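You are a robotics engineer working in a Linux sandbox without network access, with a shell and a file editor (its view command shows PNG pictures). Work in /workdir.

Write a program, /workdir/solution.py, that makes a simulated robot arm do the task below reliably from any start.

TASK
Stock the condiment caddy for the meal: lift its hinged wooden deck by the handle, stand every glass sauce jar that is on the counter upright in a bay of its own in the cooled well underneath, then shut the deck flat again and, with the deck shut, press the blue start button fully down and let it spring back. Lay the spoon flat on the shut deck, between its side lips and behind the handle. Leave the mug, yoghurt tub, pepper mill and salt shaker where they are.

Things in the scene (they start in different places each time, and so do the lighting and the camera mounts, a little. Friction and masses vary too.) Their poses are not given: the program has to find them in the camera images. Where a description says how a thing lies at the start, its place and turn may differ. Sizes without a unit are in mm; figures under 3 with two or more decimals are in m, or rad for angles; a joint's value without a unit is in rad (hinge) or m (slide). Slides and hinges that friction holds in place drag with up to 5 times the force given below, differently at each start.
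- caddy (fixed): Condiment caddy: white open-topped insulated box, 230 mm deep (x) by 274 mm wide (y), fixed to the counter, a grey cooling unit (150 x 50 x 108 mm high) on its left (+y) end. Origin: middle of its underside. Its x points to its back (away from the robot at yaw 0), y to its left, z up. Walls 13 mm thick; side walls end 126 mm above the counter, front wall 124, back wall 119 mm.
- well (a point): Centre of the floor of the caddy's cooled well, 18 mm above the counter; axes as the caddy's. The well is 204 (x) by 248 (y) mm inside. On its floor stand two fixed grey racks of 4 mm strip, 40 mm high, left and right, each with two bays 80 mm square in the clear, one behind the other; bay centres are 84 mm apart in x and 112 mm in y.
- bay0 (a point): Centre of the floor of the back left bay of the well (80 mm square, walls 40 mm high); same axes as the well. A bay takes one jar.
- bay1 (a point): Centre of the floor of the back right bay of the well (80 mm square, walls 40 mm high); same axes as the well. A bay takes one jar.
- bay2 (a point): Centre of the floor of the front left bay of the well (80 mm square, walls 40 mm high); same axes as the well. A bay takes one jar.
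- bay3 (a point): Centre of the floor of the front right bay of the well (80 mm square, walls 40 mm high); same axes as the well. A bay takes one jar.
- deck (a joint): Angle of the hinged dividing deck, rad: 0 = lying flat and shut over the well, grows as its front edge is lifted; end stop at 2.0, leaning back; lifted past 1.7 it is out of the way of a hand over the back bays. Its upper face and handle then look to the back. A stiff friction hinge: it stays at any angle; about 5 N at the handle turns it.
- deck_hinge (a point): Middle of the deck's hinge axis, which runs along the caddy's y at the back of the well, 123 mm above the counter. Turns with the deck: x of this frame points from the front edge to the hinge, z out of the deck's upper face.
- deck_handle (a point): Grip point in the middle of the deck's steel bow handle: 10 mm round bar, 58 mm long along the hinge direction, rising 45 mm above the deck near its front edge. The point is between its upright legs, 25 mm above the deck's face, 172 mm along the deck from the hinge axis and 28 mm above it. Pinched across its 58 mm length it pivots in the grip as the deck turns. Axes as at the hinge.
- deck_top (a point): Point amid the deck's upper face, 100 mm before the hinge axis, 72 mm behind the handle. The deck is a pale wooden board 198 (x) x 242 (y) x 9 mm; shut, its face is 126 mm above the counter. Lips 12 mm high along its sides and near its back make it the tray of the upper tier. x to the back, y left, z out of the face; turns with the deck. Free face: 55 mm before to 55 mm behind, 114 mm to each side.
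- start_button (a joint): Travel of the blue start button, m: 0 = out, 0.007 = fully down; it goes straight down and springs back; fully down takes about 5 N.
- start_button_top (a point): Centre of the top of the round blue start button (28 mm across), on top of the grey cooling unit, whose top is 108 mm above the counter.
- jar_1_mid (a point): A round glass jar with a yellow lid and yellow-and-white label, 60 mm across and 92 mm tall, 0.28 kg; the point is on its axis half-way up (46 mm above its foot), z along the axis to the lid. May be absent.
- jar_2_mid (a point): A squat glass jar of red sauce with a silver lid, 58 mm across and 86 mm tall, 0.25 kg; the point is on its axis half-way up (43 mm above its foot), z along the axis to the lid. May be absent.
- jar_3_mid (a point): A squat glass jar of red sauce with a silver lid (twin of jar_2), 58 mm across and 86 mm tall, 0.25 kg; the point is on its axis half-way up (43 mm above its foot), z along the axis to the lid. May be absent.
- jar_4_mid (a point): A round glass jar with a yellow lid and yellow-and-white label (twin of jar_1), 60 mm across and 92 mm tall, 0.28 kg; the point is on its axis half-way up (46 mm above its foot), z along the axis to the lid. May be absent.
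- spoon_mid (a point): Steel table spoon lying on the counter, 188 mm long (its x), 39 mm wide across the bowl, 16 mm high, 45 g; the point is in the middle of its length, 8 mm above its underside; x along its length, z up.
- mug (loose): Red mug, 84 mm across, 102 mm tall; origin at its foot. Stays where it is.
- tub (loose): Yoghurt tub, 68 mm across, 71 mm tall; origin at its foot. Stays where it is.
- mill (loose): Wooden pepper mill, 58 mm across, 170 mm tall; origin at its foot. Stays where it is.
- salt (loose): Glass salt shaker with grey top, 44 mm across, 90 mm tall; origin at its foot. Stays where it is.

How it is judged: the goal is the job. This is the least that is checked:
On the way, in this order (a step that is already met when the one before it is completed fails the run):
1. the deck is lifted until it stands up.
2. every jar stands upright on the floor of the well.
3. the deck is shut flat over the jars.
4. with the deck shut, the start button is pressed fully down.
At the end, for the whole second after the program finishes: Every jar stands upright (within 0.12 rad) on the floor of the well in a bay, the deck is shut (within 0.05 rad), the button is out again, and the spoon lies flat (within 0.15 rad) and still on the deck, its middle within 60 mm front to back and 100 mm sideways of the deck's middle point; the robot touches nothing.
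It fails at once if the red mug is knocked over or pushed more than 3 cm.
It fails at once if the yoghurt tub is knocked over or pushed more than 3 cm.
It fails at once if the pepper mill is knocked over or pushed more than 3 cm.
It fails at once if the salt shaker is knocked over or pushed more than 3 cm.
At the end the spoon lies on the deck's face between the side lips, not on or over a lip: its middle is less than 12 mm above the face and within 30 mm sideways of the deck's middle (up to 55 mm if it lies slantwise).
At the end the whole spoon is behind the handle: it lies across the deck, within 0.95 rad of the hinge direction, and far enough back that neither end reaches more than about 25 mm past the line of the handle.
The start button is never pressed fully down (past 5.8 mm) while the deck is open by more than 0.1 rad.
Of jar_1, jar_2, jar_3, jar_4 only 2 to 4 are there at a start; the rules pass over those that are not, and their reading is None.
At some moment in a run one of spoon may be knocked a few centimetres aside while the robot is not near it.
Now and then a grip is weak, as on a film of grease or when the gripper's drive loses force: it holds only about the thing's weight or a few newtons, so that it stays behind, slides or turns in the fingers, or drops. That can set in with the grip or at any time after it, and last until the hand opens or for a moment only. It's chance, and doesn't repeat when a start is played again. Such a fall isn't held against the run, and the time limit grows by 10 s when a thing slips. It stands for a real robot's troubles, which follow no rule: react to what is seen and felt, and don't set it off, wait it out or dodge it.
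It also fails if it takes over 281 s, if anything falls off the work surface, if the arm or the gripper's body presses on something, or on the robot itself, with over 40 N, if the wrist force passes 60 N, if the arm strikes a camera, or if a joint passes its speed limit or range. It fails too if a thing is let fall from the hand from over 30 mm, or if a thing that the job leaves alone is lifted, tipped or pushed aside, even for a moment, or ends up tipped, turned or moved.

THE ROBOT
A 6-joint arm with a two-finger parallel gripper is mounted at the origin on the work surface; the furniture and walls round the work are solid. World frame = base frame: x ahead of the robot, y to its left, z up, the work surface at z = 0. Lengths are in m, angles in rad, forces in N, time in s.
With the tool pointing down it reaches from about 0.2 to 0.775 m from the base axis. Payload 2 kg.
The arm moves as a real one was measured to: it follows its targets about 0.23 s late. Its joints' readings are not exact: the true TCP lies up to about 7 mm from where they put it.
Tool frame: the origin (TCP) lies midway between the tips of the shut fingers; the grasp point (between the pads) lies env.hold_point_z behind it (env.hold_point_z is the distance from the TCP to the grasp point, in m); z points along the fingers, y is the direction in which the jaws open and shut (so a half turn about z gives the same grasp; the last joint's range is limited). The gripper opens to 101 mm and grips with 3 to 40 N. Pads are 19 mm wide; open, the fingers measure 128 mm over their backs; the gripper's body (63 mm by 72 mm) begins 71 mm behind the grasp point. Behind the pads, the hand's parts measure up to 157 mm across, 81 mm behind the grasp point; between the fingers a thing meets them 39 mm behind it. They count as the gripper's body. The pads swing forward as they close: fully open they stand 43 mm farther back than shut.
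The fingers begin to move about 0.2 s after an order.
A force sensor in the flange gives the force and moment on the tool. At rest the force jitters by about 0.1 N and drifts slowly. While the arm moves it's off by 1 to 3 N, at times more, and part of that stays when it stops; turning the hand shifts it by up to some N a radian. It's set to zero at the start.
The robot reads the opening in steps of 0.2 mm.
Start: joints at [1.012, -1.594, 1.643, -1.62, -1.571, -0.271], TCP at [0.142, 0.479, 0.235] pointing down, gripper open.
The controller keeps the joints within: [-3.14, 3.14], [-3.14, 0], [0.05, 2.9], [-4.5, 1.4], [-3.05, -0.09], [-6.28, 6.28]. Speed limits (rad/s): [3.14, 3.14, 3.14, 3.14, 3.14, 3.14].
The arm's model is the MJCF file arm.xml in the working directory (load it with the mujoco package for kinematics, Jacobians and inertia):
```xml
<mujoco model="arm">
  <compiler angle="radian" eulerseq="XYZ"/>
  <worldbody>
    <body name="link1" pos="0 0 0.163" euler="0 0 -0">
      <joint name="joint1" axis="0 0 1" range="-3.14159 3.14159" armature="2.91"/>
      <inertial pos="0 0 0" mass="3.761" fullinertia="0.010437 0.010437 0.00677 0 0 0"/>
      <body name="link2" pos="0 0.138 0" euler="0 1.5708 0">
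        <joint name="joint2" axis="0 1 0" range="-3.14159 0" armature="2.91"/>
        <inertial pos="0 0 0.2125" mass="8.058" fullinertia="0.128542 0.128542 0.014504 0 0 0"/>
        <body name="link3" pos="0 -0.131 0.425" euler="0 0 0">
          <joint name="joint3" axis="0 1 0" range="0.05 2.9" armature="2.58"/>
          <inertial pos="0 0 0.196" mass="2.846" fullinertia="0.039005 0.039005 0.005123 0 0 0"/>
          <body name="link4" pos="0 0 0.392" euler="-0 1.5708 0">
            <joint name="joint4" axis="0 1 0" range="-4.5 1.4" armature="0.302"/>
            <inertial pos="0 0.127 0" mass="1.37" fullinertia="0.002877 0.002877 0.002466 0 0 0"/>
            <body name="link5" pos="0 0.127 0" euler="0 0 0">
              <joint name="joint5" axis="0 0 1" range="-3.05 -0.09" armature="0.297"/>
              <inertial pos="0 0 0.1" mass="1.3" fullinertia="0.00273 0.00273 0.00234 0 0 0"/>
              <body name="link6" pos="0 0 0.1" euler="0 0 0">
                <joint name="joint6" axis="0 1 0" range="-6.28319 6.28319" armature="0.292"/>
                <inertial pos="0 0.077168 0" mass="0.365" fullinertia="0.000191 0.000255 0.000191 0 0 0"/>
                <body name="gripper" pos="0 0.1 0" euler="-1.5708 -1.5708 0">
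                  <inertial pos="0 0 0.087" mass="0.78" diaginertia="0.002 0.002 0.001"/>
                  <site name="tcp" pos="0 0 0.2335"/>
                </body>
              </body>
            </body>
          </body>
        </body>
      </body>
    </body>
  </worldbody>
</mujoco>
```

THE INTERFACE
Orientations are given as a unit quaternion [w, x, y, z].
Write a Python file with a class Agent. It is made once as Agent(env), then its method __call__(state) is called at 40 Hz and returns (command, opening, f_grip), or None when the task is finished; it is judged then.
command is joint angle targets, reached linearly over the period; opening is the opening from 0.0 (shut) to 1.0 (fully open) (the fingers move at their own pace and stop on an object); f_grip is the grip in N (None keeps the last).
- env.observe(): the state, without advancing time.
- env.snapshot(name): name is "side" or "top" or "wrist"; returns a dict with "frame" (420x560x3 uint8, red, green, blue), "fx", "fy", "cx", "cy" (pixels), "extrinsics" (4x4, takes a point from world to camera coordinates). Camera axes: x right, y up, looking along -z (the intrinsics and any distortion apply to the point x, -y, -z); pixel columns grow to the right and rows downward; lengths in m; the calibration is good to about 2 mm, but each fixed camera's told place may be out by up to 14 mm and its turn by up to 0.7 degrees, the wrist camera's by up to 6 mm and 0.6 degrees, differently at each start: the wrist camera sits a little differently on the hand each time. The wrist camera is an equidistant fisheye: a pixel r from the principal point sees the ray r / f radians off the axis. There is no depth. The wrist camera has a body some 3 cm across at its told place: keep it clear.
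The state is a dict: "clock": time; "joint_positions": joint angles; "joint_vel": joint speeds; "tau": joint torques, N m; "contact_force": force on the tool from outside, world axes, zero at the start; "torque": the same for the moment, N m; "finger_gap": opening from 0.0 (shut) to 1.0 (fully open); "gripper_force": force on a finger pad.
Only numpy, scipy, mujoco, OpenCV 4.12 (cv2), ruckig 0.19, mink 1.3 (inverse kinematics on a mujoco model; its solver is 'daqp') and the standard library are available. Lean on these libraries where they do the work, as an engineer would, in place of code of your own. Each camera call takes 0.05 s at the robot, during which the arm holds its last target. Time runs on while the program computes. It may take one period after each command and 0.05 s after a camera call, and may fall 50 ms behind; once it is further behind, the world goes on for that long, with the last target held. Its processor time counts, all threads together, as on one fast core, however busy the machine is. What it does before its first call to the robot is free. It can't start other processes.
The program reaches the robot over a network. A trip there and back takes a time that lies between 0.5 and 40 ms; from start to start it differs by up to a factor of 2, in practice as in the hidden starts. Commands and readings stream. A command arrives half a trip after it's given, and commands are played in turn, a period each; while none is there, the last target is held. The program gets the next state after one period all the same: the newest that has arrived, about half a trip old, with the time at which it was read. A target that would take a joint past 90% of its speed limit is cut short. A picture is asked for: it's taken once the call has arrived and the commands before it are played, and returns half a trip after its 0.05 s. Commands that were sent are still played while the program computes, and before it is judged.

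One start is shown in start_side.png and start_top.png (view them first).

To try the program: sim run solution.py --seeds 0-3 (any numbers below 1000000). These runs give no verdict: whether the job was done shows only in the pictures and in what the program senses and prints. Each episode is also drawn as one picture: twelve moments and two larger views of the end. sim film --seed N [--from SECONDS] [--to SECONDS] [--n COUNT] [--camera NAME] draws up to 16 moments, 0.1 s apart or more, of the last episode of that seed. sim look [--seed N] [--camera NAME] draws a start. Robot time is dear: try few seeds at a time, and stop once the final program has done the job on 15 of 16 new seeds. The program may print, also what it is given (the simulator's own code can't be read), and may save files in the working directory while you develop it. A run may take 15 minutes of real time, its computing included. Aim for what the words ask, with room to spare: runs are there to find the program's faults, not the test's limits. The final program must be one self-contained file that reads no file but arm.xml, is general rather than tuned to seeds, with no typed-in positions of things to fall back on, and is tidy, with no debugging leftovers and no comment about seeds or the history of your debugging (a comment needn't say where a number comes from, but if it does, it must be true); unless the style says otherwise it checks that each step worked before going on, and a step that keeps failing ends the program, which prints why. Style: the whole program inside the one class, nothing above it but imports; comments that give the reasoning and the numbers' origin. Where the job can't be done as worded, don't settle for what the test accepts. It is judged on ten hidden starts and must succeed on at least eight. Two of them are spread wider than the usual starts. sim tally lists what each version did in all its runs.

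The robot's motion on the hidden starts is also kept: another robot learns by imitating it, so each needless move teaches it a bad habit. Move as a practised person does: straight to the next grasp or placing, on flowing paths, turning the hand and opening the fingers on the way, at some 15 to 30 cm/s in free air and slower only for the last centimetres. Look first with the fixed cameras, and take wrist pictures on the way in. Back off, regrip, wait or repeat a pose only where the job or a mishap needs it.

View /workdir/start_side.png

View /workdir/start_top.png

```bash
cd /workdir; ls -la; cat arm.xml | head -5; sim --help; sim run --help; sim look --help; sim film --help; nproc; python -V
```

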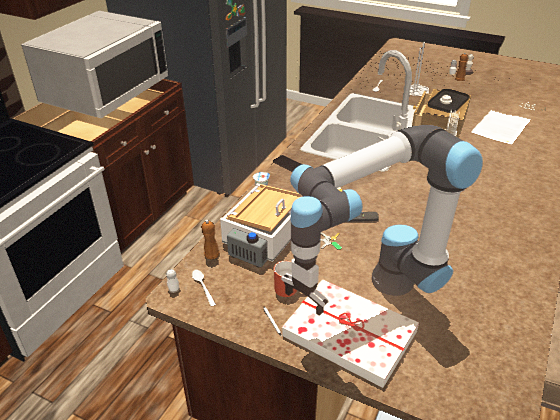

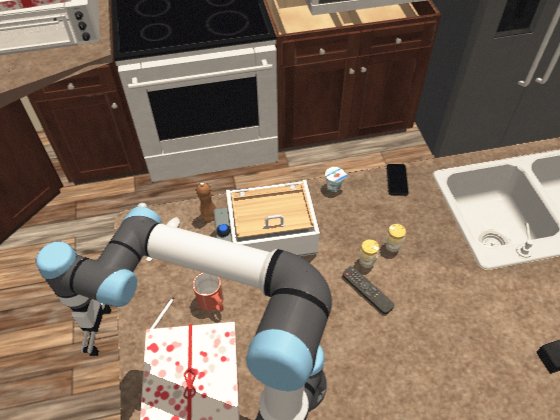

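```text
total 848
drwxr-xr-x  3 agent agent   4096 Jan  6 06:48 .
drwxr-xr-x 23 root  root    4096 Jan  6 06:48 ..
-rw-r--r--  1 agent agent   1909 Jan  1  1970 arm.xml
drwxr-xr-x  2 agent agent   4096 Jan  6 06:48 pics
-rw-r--r--  1 agent agent 468829 Jan  1  1970 start_side.png
-rw-r--r--  1 agent agent 380134 Jan  1  1970 start_top.png
<mujoco model="arm">
  <compiler angle="radian" eulerseq="XYZ"/>
  <worldbody>
    <body name="link1" pos="0 0 0.163" euler="0 0 -0">
      <joint name="joint1" axis="0 0 1" range="-3.14159 3.14159" armature="2.91"/>
usage: sim [-h] {run,look,film,tally} ...

positional arguments:
  {run,look,film,tally}

options:
  -h, --help            show this help message and exit
usage: sim run [-h] [--seeds SEEDS] [--film] program

positional arguments:
  program

options:
  -h, --help     show this help message and exit
  --seeds SEEDS
  --film
usage: sim look [-h] [--seed SEED] [--camera CAMERA]

options:
  -h, --help       show this help message and exit
  --seed SEED
  --camera CAMERA
usage: sim film [-h] [--seed SEED] [--from START] [--to STOP] [--n N]
                [--camera CAMERA]

options:
  -h, --help       show this help message and exit
  --seed SEED
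  --from START
  --to STOP
  --n N
  --camera CAMERA
4
Python 3.13.15
```

```bash
cd /workdir; for s in 0 1; do sim look --seed $s; done; sim look --seed 0 --camera wrist;  sim look --seed 0 --camera top; ls -la pics; sim tally; pip list 2>/dev/null
```

```text
picture: /workdir/pics/look_1.png
picture: /workdir/pics/look_2.png
picture: /workdir/pics/look_3.png
picture: /workdir/pics/look_4.png
total 1632
drwxr-xr-x 2 agent agent   4096 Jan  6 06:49 .
drwxr-xr-x 3 agent agent   4096 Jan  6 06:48 ..
-rw-r--r-- 1 agent agent 470852 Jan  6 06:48 look_1.png
-rw-r--r-- 1 agent agent 473769 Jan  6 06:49 look_2.png
-rw-r--r-- 1 agent agent 336921 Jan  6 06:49 look_3.png
-rw-r--r-- 1 agent agent 374673 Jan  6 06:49 look_4.png
no runs yet
```

```bash
cd /workdir; for s in 1 2 3 4 5 6 7 8 9 10 11; do sim look --seed $s --camera top; done;  python -c "
import cv2,numpy as np
ims=[cv2.imread(f'pics/look_{i}.png') for i in range(4,16)]
cv2.imwrite('m.png',np.vstack([np.hstack(ims[i*3:i*3+3]) for i in range(4)]))"
```

View /workdir/m.png

View /workdir/pics/look_3.png

```text
picture: /workdir/pics/look_5.png
picture: /workdir/pics/look_6.png
picture: /workdir/pics/look_7.png
picture: /workdir/pics/look_8.png
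picture: /workdir/pics/look_9.png
picture: /workdir/pics/look_10.png
picture: /workdir/pics/look_11.png
picture: /workdir/pics/look_12.png
picture: /workdir/pics/look_13.png
picture: /workdir/pics/look_14.png
picture: /workdir/pics/look_15.png
```

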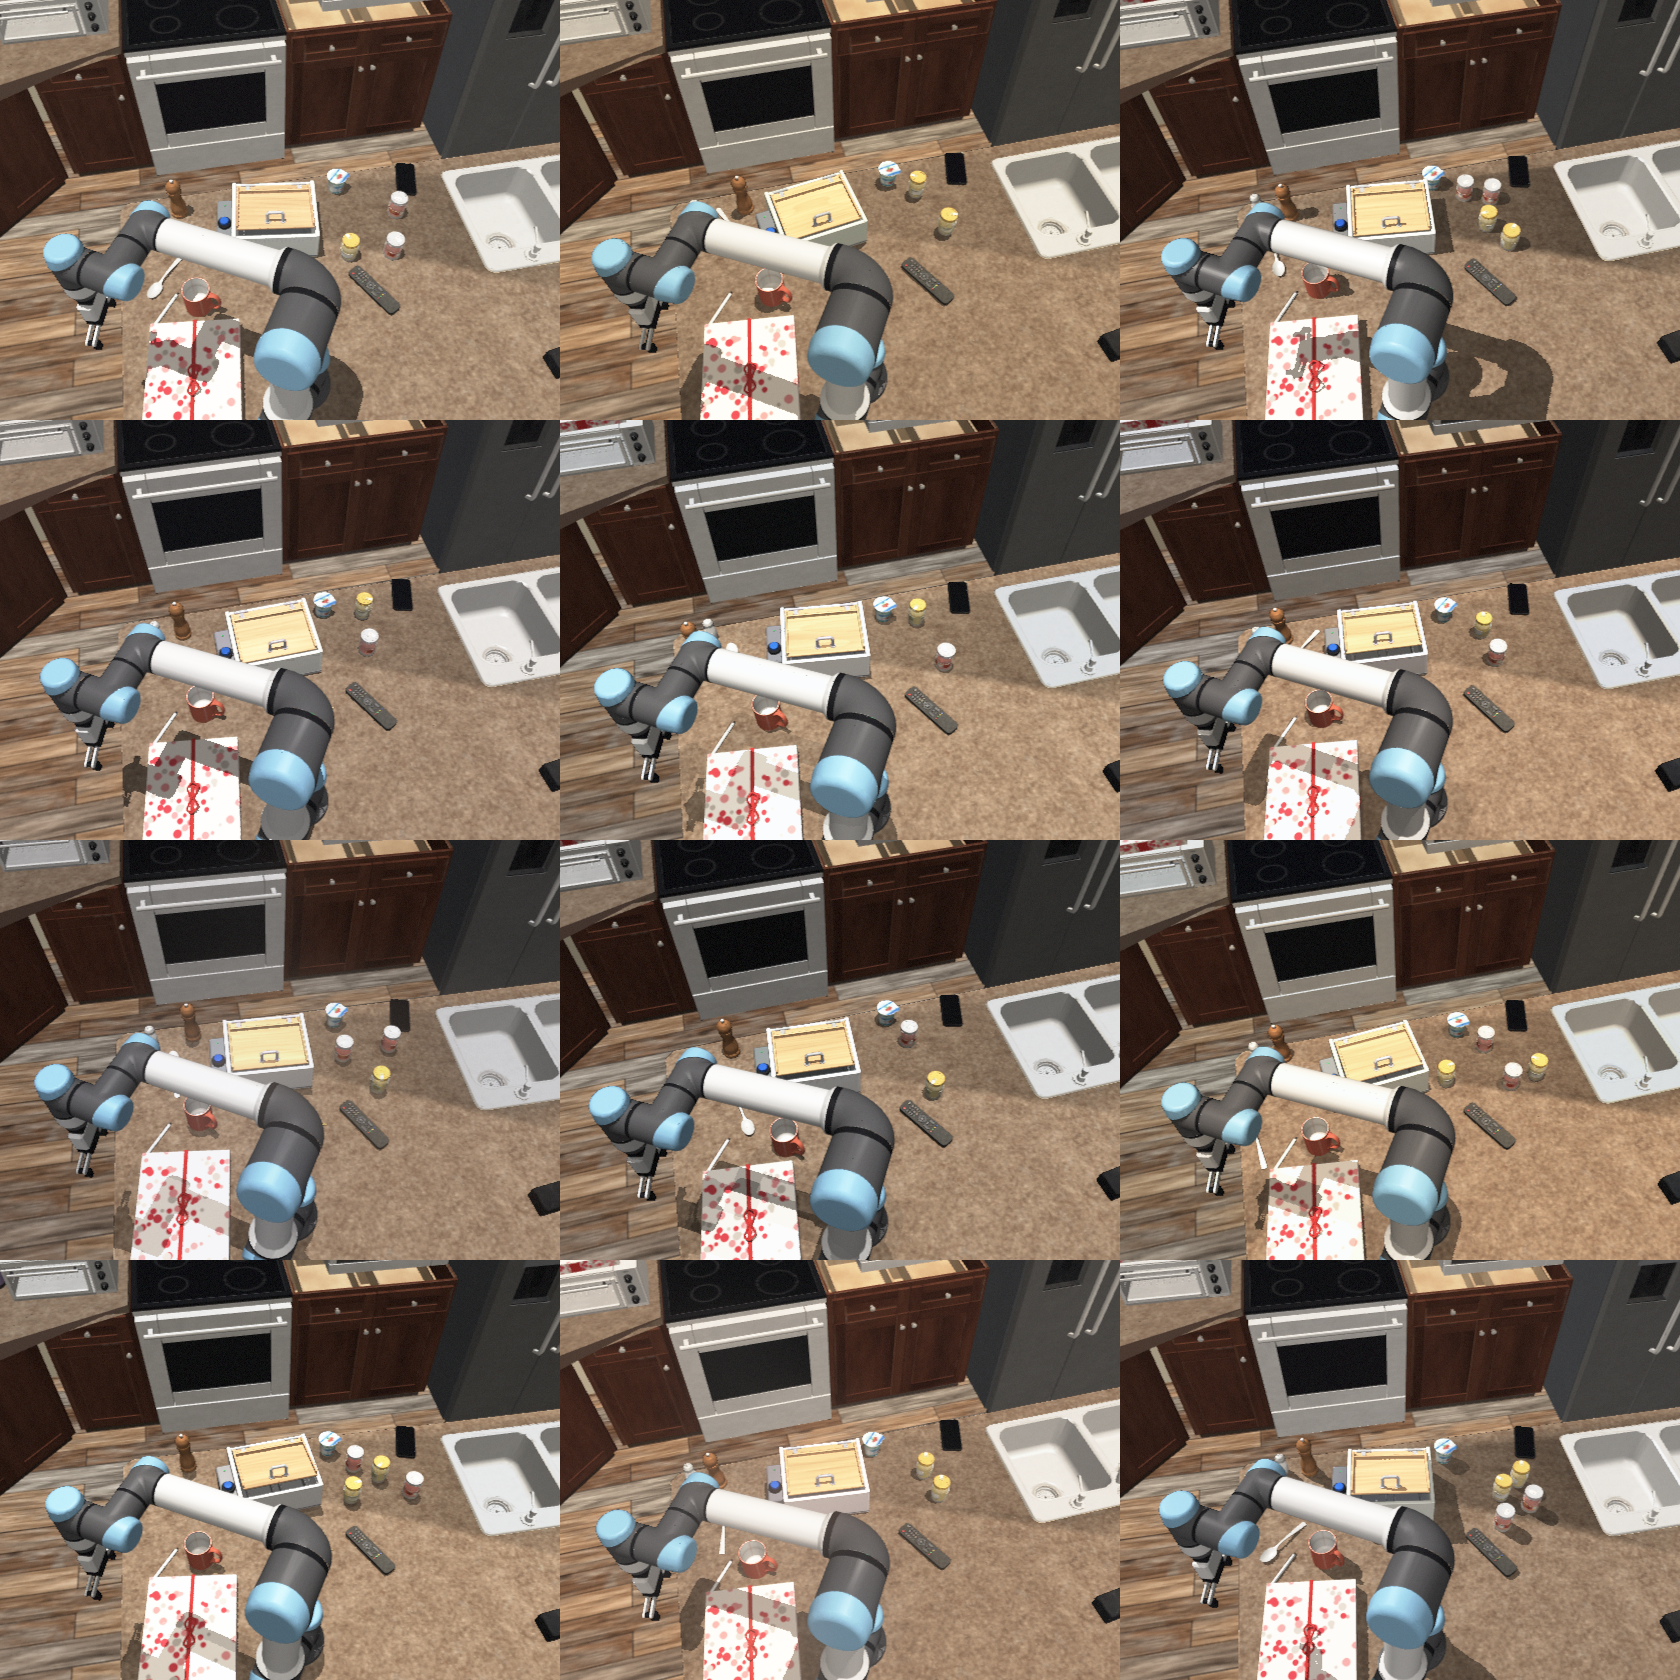

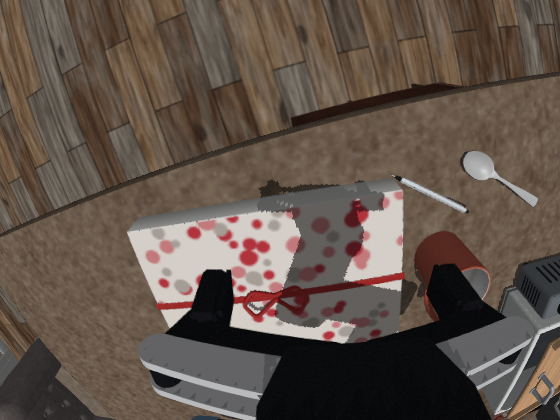

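```bash
cd /workdir; mkdir -p data; cat > grab.py <<'E'
import numpy as np, pickle, os, time
class Agent:
    def __init__(s, env):
        s.env=env
        d={n:env.snapshot(n) for n in ('top','side','wrist')}
        d['state']=env.observe()
        k=len([f for f in os.listdir('/workdir/data') if f.startswith('start')])
        pickle.dump(d,open(f'/workdir/data/start{k}.pkl','wb'))
        np.set_printoptions(precision=4,suppress=True)
        print(k,env.hold_point_z,d['state'],[a for a in dir(env) if a[0]!='_'])
        for n in ('top','side','wrist'):
            print(n,{a:b for a,b in d[n].items() if a not in('frame','extrinsics')}); print(np.linalg.inv(d[n]['extrinsics']))
    def __call__(s,st): return None
E
time sim run grab.py --seeds 0-1; ls data
```

```text
seed 0: ran (1.52 s)
  peaks (forces smoothed over 0.04 s; joint_speed as a share of its limit): {'wrist_N': 0.02, 'joint_speed': 0.0}
  printed:
    1 0.015 {'clock': 0.2167, 'joint_positions': array([ 1.0117, -1.5939,  1.6434, -1.6203, -1.5708, -0.2713]), 'joint_vel': array([ 0.0004,  0.0005,  0.0002, -0.    , -0.0007,  0.0004]), 'tau': array([ -0.0081, -21.5385, -22.4877,  -2.3694,   0.0098,  -0.0029]), 'contact_force': array([-0.0473,  0.057 , -0.0076]), 'torque': array([-0.0021,  0.0061, -0.0017]), 'gripper_force': 0.0, 'finger_gap': 0.9995039682539683} ['Unreachable', 'hold_point_z', 'observe', 'snapshot']
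    top {'fx': 541.4907708968461, 'fy': 541.4907708968461, 'cx': 279.9808943412678, 'cy': 215.42036784379027}
    [[-0.1969  0.7846 -0.5879 -0.5076]
     [-0.9804 -0.1553  0.121   0.1716]
     [ 0.0037  0.6002  0.7999  1.5082]
     [ 0.      0.      0.      1.    ]]
    side {'fx': 557.6414292854067, 'fy': 557.6414292854067, 'cx': 277.2478851029904, 'cy': 214.39892263093716}
    [[-0.8903  0.2698 -0.3669 -0.3143]
     [-0.4554 -0.5422  0.7061  1.4731]
     [-0.0084  0.7957  0.6056  1.4193]
     [ 0.      0.      0.      1.    ]]
    wrist {'fx': 329.99297499316583, 'fy': 329.99297499316583, 'cx': 282.507681557552, 'cy': 210.04374133242428}
    [[ 0.9589  0.258   0.118   0.1468]
     [-0.2837  0.8725  0.3977  0.5778]
     [-0.0004 -0.4149  0.9099  0.4093]
     [ 0.      0.      0.      1.    ]]
seed 1: ran (1.56 s)
  peaks (forces smoothed over 0.04 s; joint_speed as a share of its limit): {'wrist_N': 0.02, 'joint_speed': 0.0}
  printed:
    0 0.015 {'clock': 0.2417, 'joint_positions': array([ 1.0117, -1.5939,  1.6434, -1.6203, -1.5708, -0.2713]), 'joint_vel': array([ 0.0004,  0.0003,  0.0006,  0.0006, -0.0007,  0.0001]), 'tau': array([ -0.0015, -21.543 , -22.4853,  -2.4047,  -0.0079,  -0.0066]), 'contact_force': array([-0.0016,  0.1024,  0.0848]), 'torque': array([ 0.0018, -0.0007,  0.0018]), 'gripper_force': 0.0, 'finger_gap': 0.9995039682539683} ['Unreachable', 'hold_point_z', 'observe', 'snapshot']
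    top {'fx': 541.4907708968461, 'fy': 541.4907708968461, 'cx': 279.9808943412678, 'cy': 215.42036784379027}
    [[-0.2245  0.7861 -0.576  -0.5178]
     [-0.9743 -0.1927  0.1167  0.1639]
     [-0.0192  0.5873  0.8091  1.4974]
     [ 0.      0.      0.      1.    ]]
    side {'fx': 557.6414292854067, 'fy': 557.6414292854067, 'cx': 277.2478851029904, 'cy': 214.39892263093716}
    [[-0.8963  0.2681 -0.3534 -0.2965]
     [-0.4435 -0.5469  0.7101  1.4773]
     [-0.0029  0.7931  0.609   1.4434]
     [ 0.      0.      0.      1.    ]]
    wrist {'fx': 329.99297499316583, 'fy': 329.99297499316583, 'cx': 282.507681557552, 'cy': 210.04374133242428}
    [[ 0.9589  0.258   0.118   0.1468]
     [-0.2837  0.8725  0.3977  0.5778]
     [-0.0004 -0.4149  0.9099  0.4093]
     [ 0.      0.      0.      1.    ]]
2 run
start0.pkl
start1.pkl

real	0m3.106s
user	0m0.027s
sys	0m0.004s
```

```bash
cd /workdir; cat > util.py <<'E'
import numpy as np, cv2, mujoco, pickle
np.set_printoptions(precision=4,suppress=True,linewidth=160)
m=mujoco.MjModel.from_xml_path('/workdir/arm.xml'); d=mujoco.MjData(m)
def fk(q):
    d.qpos[:]=q; mujoco.mj_kinematics(m,d); T=np.eye(4); T[:3,:3]=d.site_xmat[0].reshape(3,3); T[:3,3]=d.site_xpos[0]; return T
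def proj(s,P,fish):
    E=s['extrinsics']; c=P@E[:3,:3].T+E[:3,3]; x,y,z=c[...,0],-c[...,1],-c[...,2]
    if fish:
        r=np.hypot(x,y)+1e-12; k=np.arctan2(r,z)/r
    else: k=1/z
    return np.stack([s['cx']+s['fx']*x*k,s['cy']+s['fy']*y*k],-1)
def ortho(s,z,fish=False,x0=-0.1,x1=0.9,y0=-0.6,y1=0.7,res=0.0015):
    X,Y=np.meshgrid(np.arange(x1,x0,-res),np.arange(y1,y0,-res),indexing='ij')
    uv=proj(s,np.stack([X,Y,X*0+z],-1),fish).astype('f4')
    im=cv2.remap(s['frame'],uv[...,0],uv[...,1],cv2.INTER_CUBIC)[...,::-1].copy()
    for x in np.arange(np.ceil(x0*10)/10,x1,.1):
        for y in np.arange(np.ceil(y0*10)/10,y1,.1):
            cv2.circle(im,(int((y1-y)/res),int((x1-x)/res)),3 if abs(x)<1e-3 or abs(y)<1e-3 else 1,(0,255,0),-1)
    return im
E
python -c "
from util import *
D=pickle.load(open('data/start1.pkl','rb'))
T=fk(D['state']['joint_positions']);print(T)
print(np.linalg.inv(T)@np.linalg.inv(D['wrist']['extrinsics']))
cv2.imwrite('m.png',np.vstack([np.hstack([ortho(D[n],z) for n in ('top','side')]) for z in (0,.126)]))
"
```

View /workdir/m.png

```text
[[ 0.2838  0.9589  0.      0.1419]
 [ 0.9589 -0.2838 -0.      0.4794]
 [-0.      0.     -1.      0.235 ]
 [ 0.      0.      0.      1.    ]]
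[[ 0.0002  0.9099  0.4149  0.0957]
 [ 1.     -0.0003  0.0003 -0.0233]
 [ 0.0004  0.4149 -0.9099 -0.1743]
 [ 0.      0.      0.      1.    ]]
```

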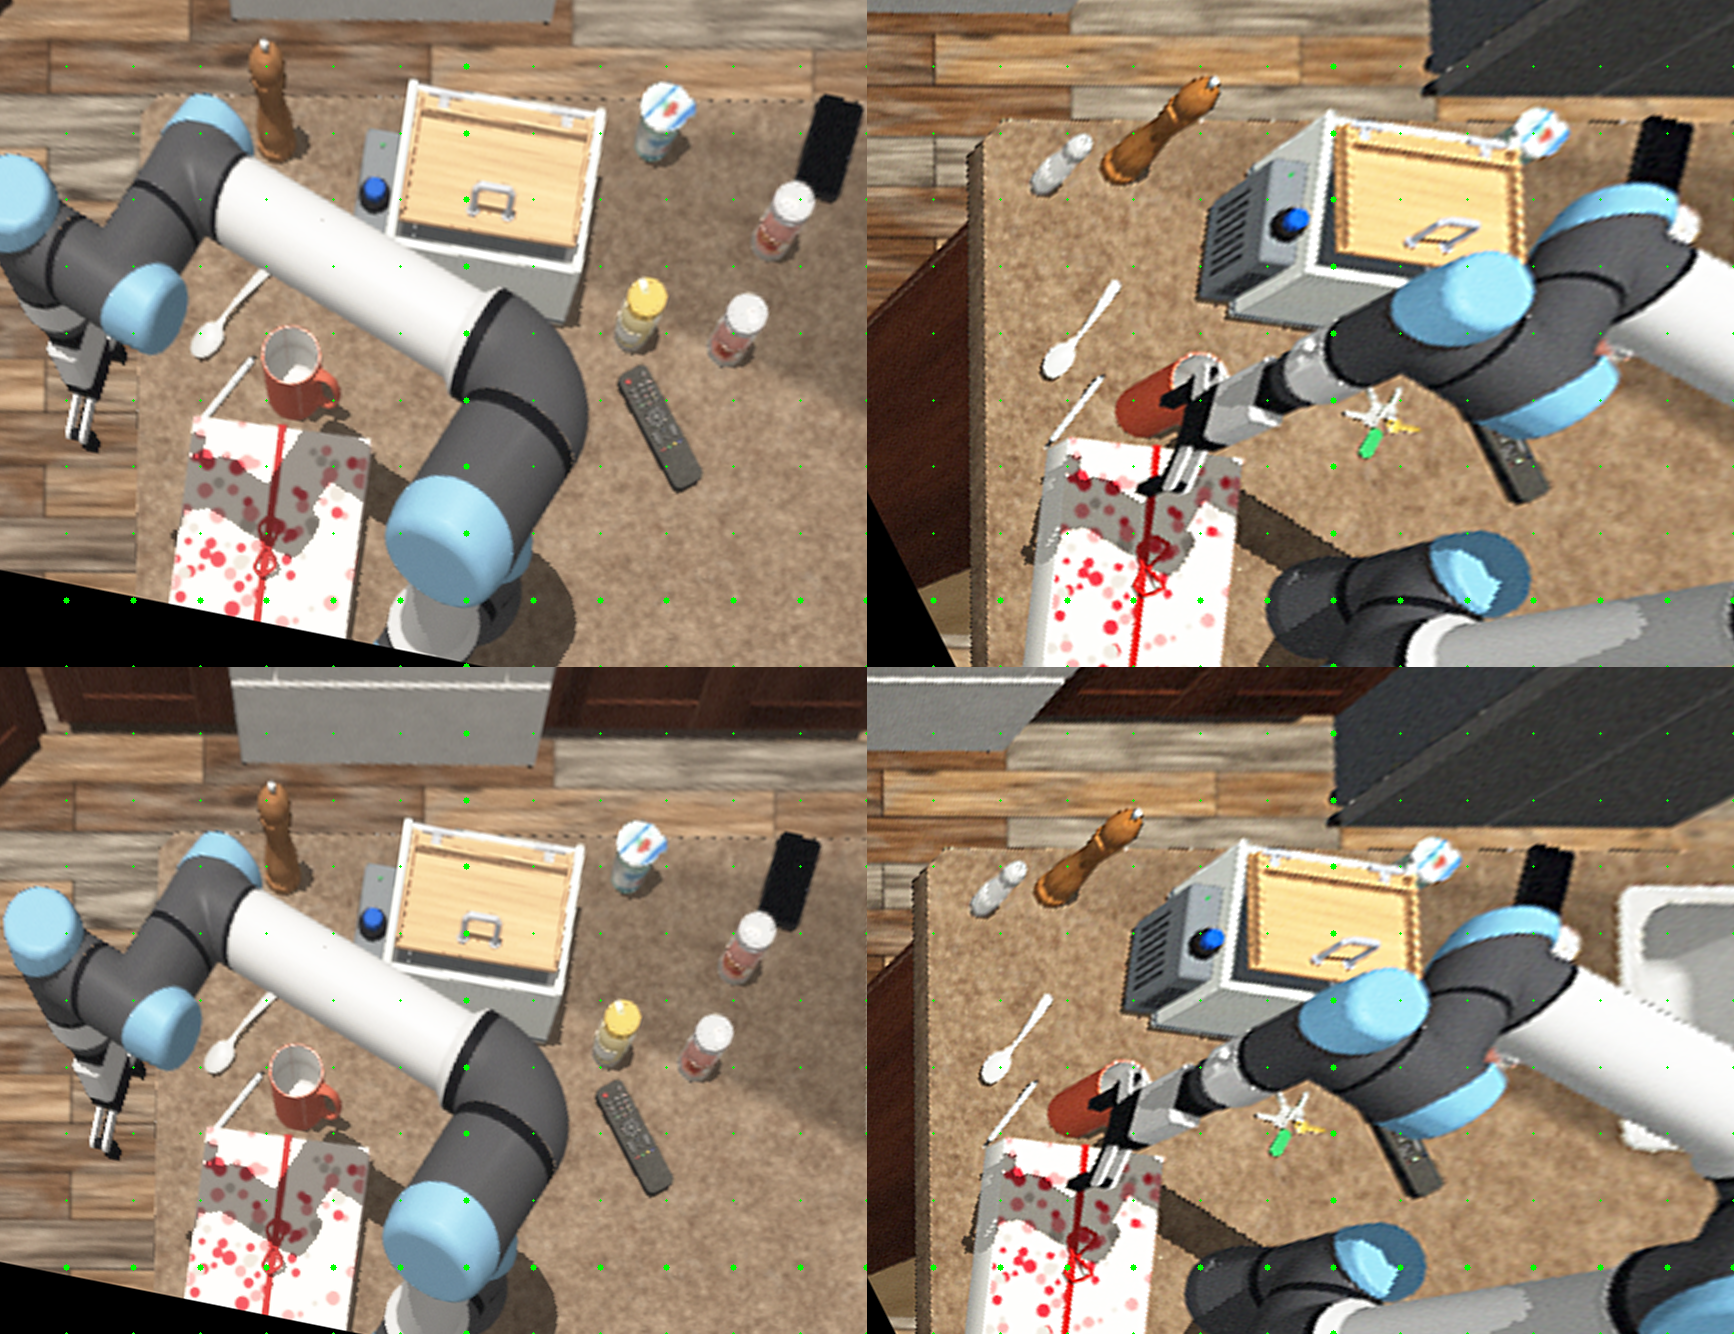

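```bash
cd /workdir; cat > explore.py <<'E'
import numpy as np, pickle, os, mujoco
from scipy.spatial.transform import Rotation as Rot
class Agent:
    def __init__(s, env):
        s.env=env; s.m=mujoco.MjModel.from_xml_path('arm.xml'); s.d=mujoco.MjData(s.m)
        s.shots=[]; s.log=[]; s.g=s.job(); s.op=1.
    def ik(s,p):
        c,n=np.cos(p[3]),np.sin(p[3]); R=np.array([[c,n,0],[n,-c,0],[0,0,-1]]); J=np.zeros((6,6))
        for _ in range(4):
            s.d.qpos[:]=s.q; mujoco.mj_kinematics(s.m,s.d); mujoco.mj_comPos(s.m,s.d); mujoco.mj_jacSite(s.m,s.d,J[:3],J[3:],0)
            e=np.r_[p[:3]-s.d.site_xpos[0],Rot.from_matrix(R@s.d.site_xmat[0].reshape(3,3).T).as_rotvec()]
            s.q=s.q+np.linalg.solve(J,e)
        return s.q
    def snap(s,n='wrist'):
        x=s.env.snapshot(n); x['name']=n; x['state']=s.env.observe(); s.shots.append(x)
    def go(s,p,T,snaps=()):
        p=np.array(p); N=int(T*40); p0=s.p
        for i in range(1,N+1):
            u=i/N; s.p=p0+(p-p0)*(10*u**3-15*u**4+6*u**5); yield s.ik(s.p),s.op,20
            if i in [int(a*N) for a in snaps]: s.snap()
    def job(s):
        s.q=s.st['joint_positions'].copy(); s.p=np.array([.1419,.4794,.235,1.283])
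        for n in ('top','side','wrist'): s.snap(n)
        yield from s.go([.46,-.03,.25,3.14],3.2,(.35,.5,.65,.8,1))
        for op in (1,.8,.6,.4,.2,0):
            s.op=op; yield from s.go(s.p,.7); s.snap()
        s.snap('top'); s.snap('side'); s.op=1
        yield from s.go([.48,-.32,.18,3.14],1.8,(.7,1))
        yield from s.go(s.p,.4); s.snap();s.snap('top'); s.snap('side')
        yield from s.go([.48,-.2,.25,3.14],1)
        yield from s.go([.46,.32,.22,3.14],2.5,(.6,.8,1))
        k=len([f for f in os.listdir('/workdir/data') if f.startswith('ex')])
        pickle.dump((s.shots,s.log),open(f'/workdir/data/ex{k}.pkl','wb'))
    def __call__(s,st):
        s.st=st; r=next(s.g,None)
        if r: s.log.append((st,r))
        return r
E
sim run explore.py --seeds 2; python -c "
from util import *
S,L=pickle.load(open('data/ex0.pkl','rb'))
ims=[s['frame'][...,::-1] for s in S if s['name']=='wrist']; print(len(ims))
ims+= [ims[0]*0]*10
cv2.imwrite('m.png',np.vstack([np.hstack(ims[i*3:i*3+3]) for i in range(3)]))
cv2.imwrite('m2.png',np.vstack([np.hstack(ims[i*3:i*3+3]) for i in range(3,6)]))
"
```

View /workdir/m.png

View /workdir/m2.png

```text
seed 2: ran (16.39 s)
  peaks (forces smoothed over 0.04 s; joint_speed as a share of its limit): {'wrist_N': 1.41, 'joint_speed': 0.62}
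seed 2 drawn, picture: /workdir/pics/film_3_2.png
1 run
18
```

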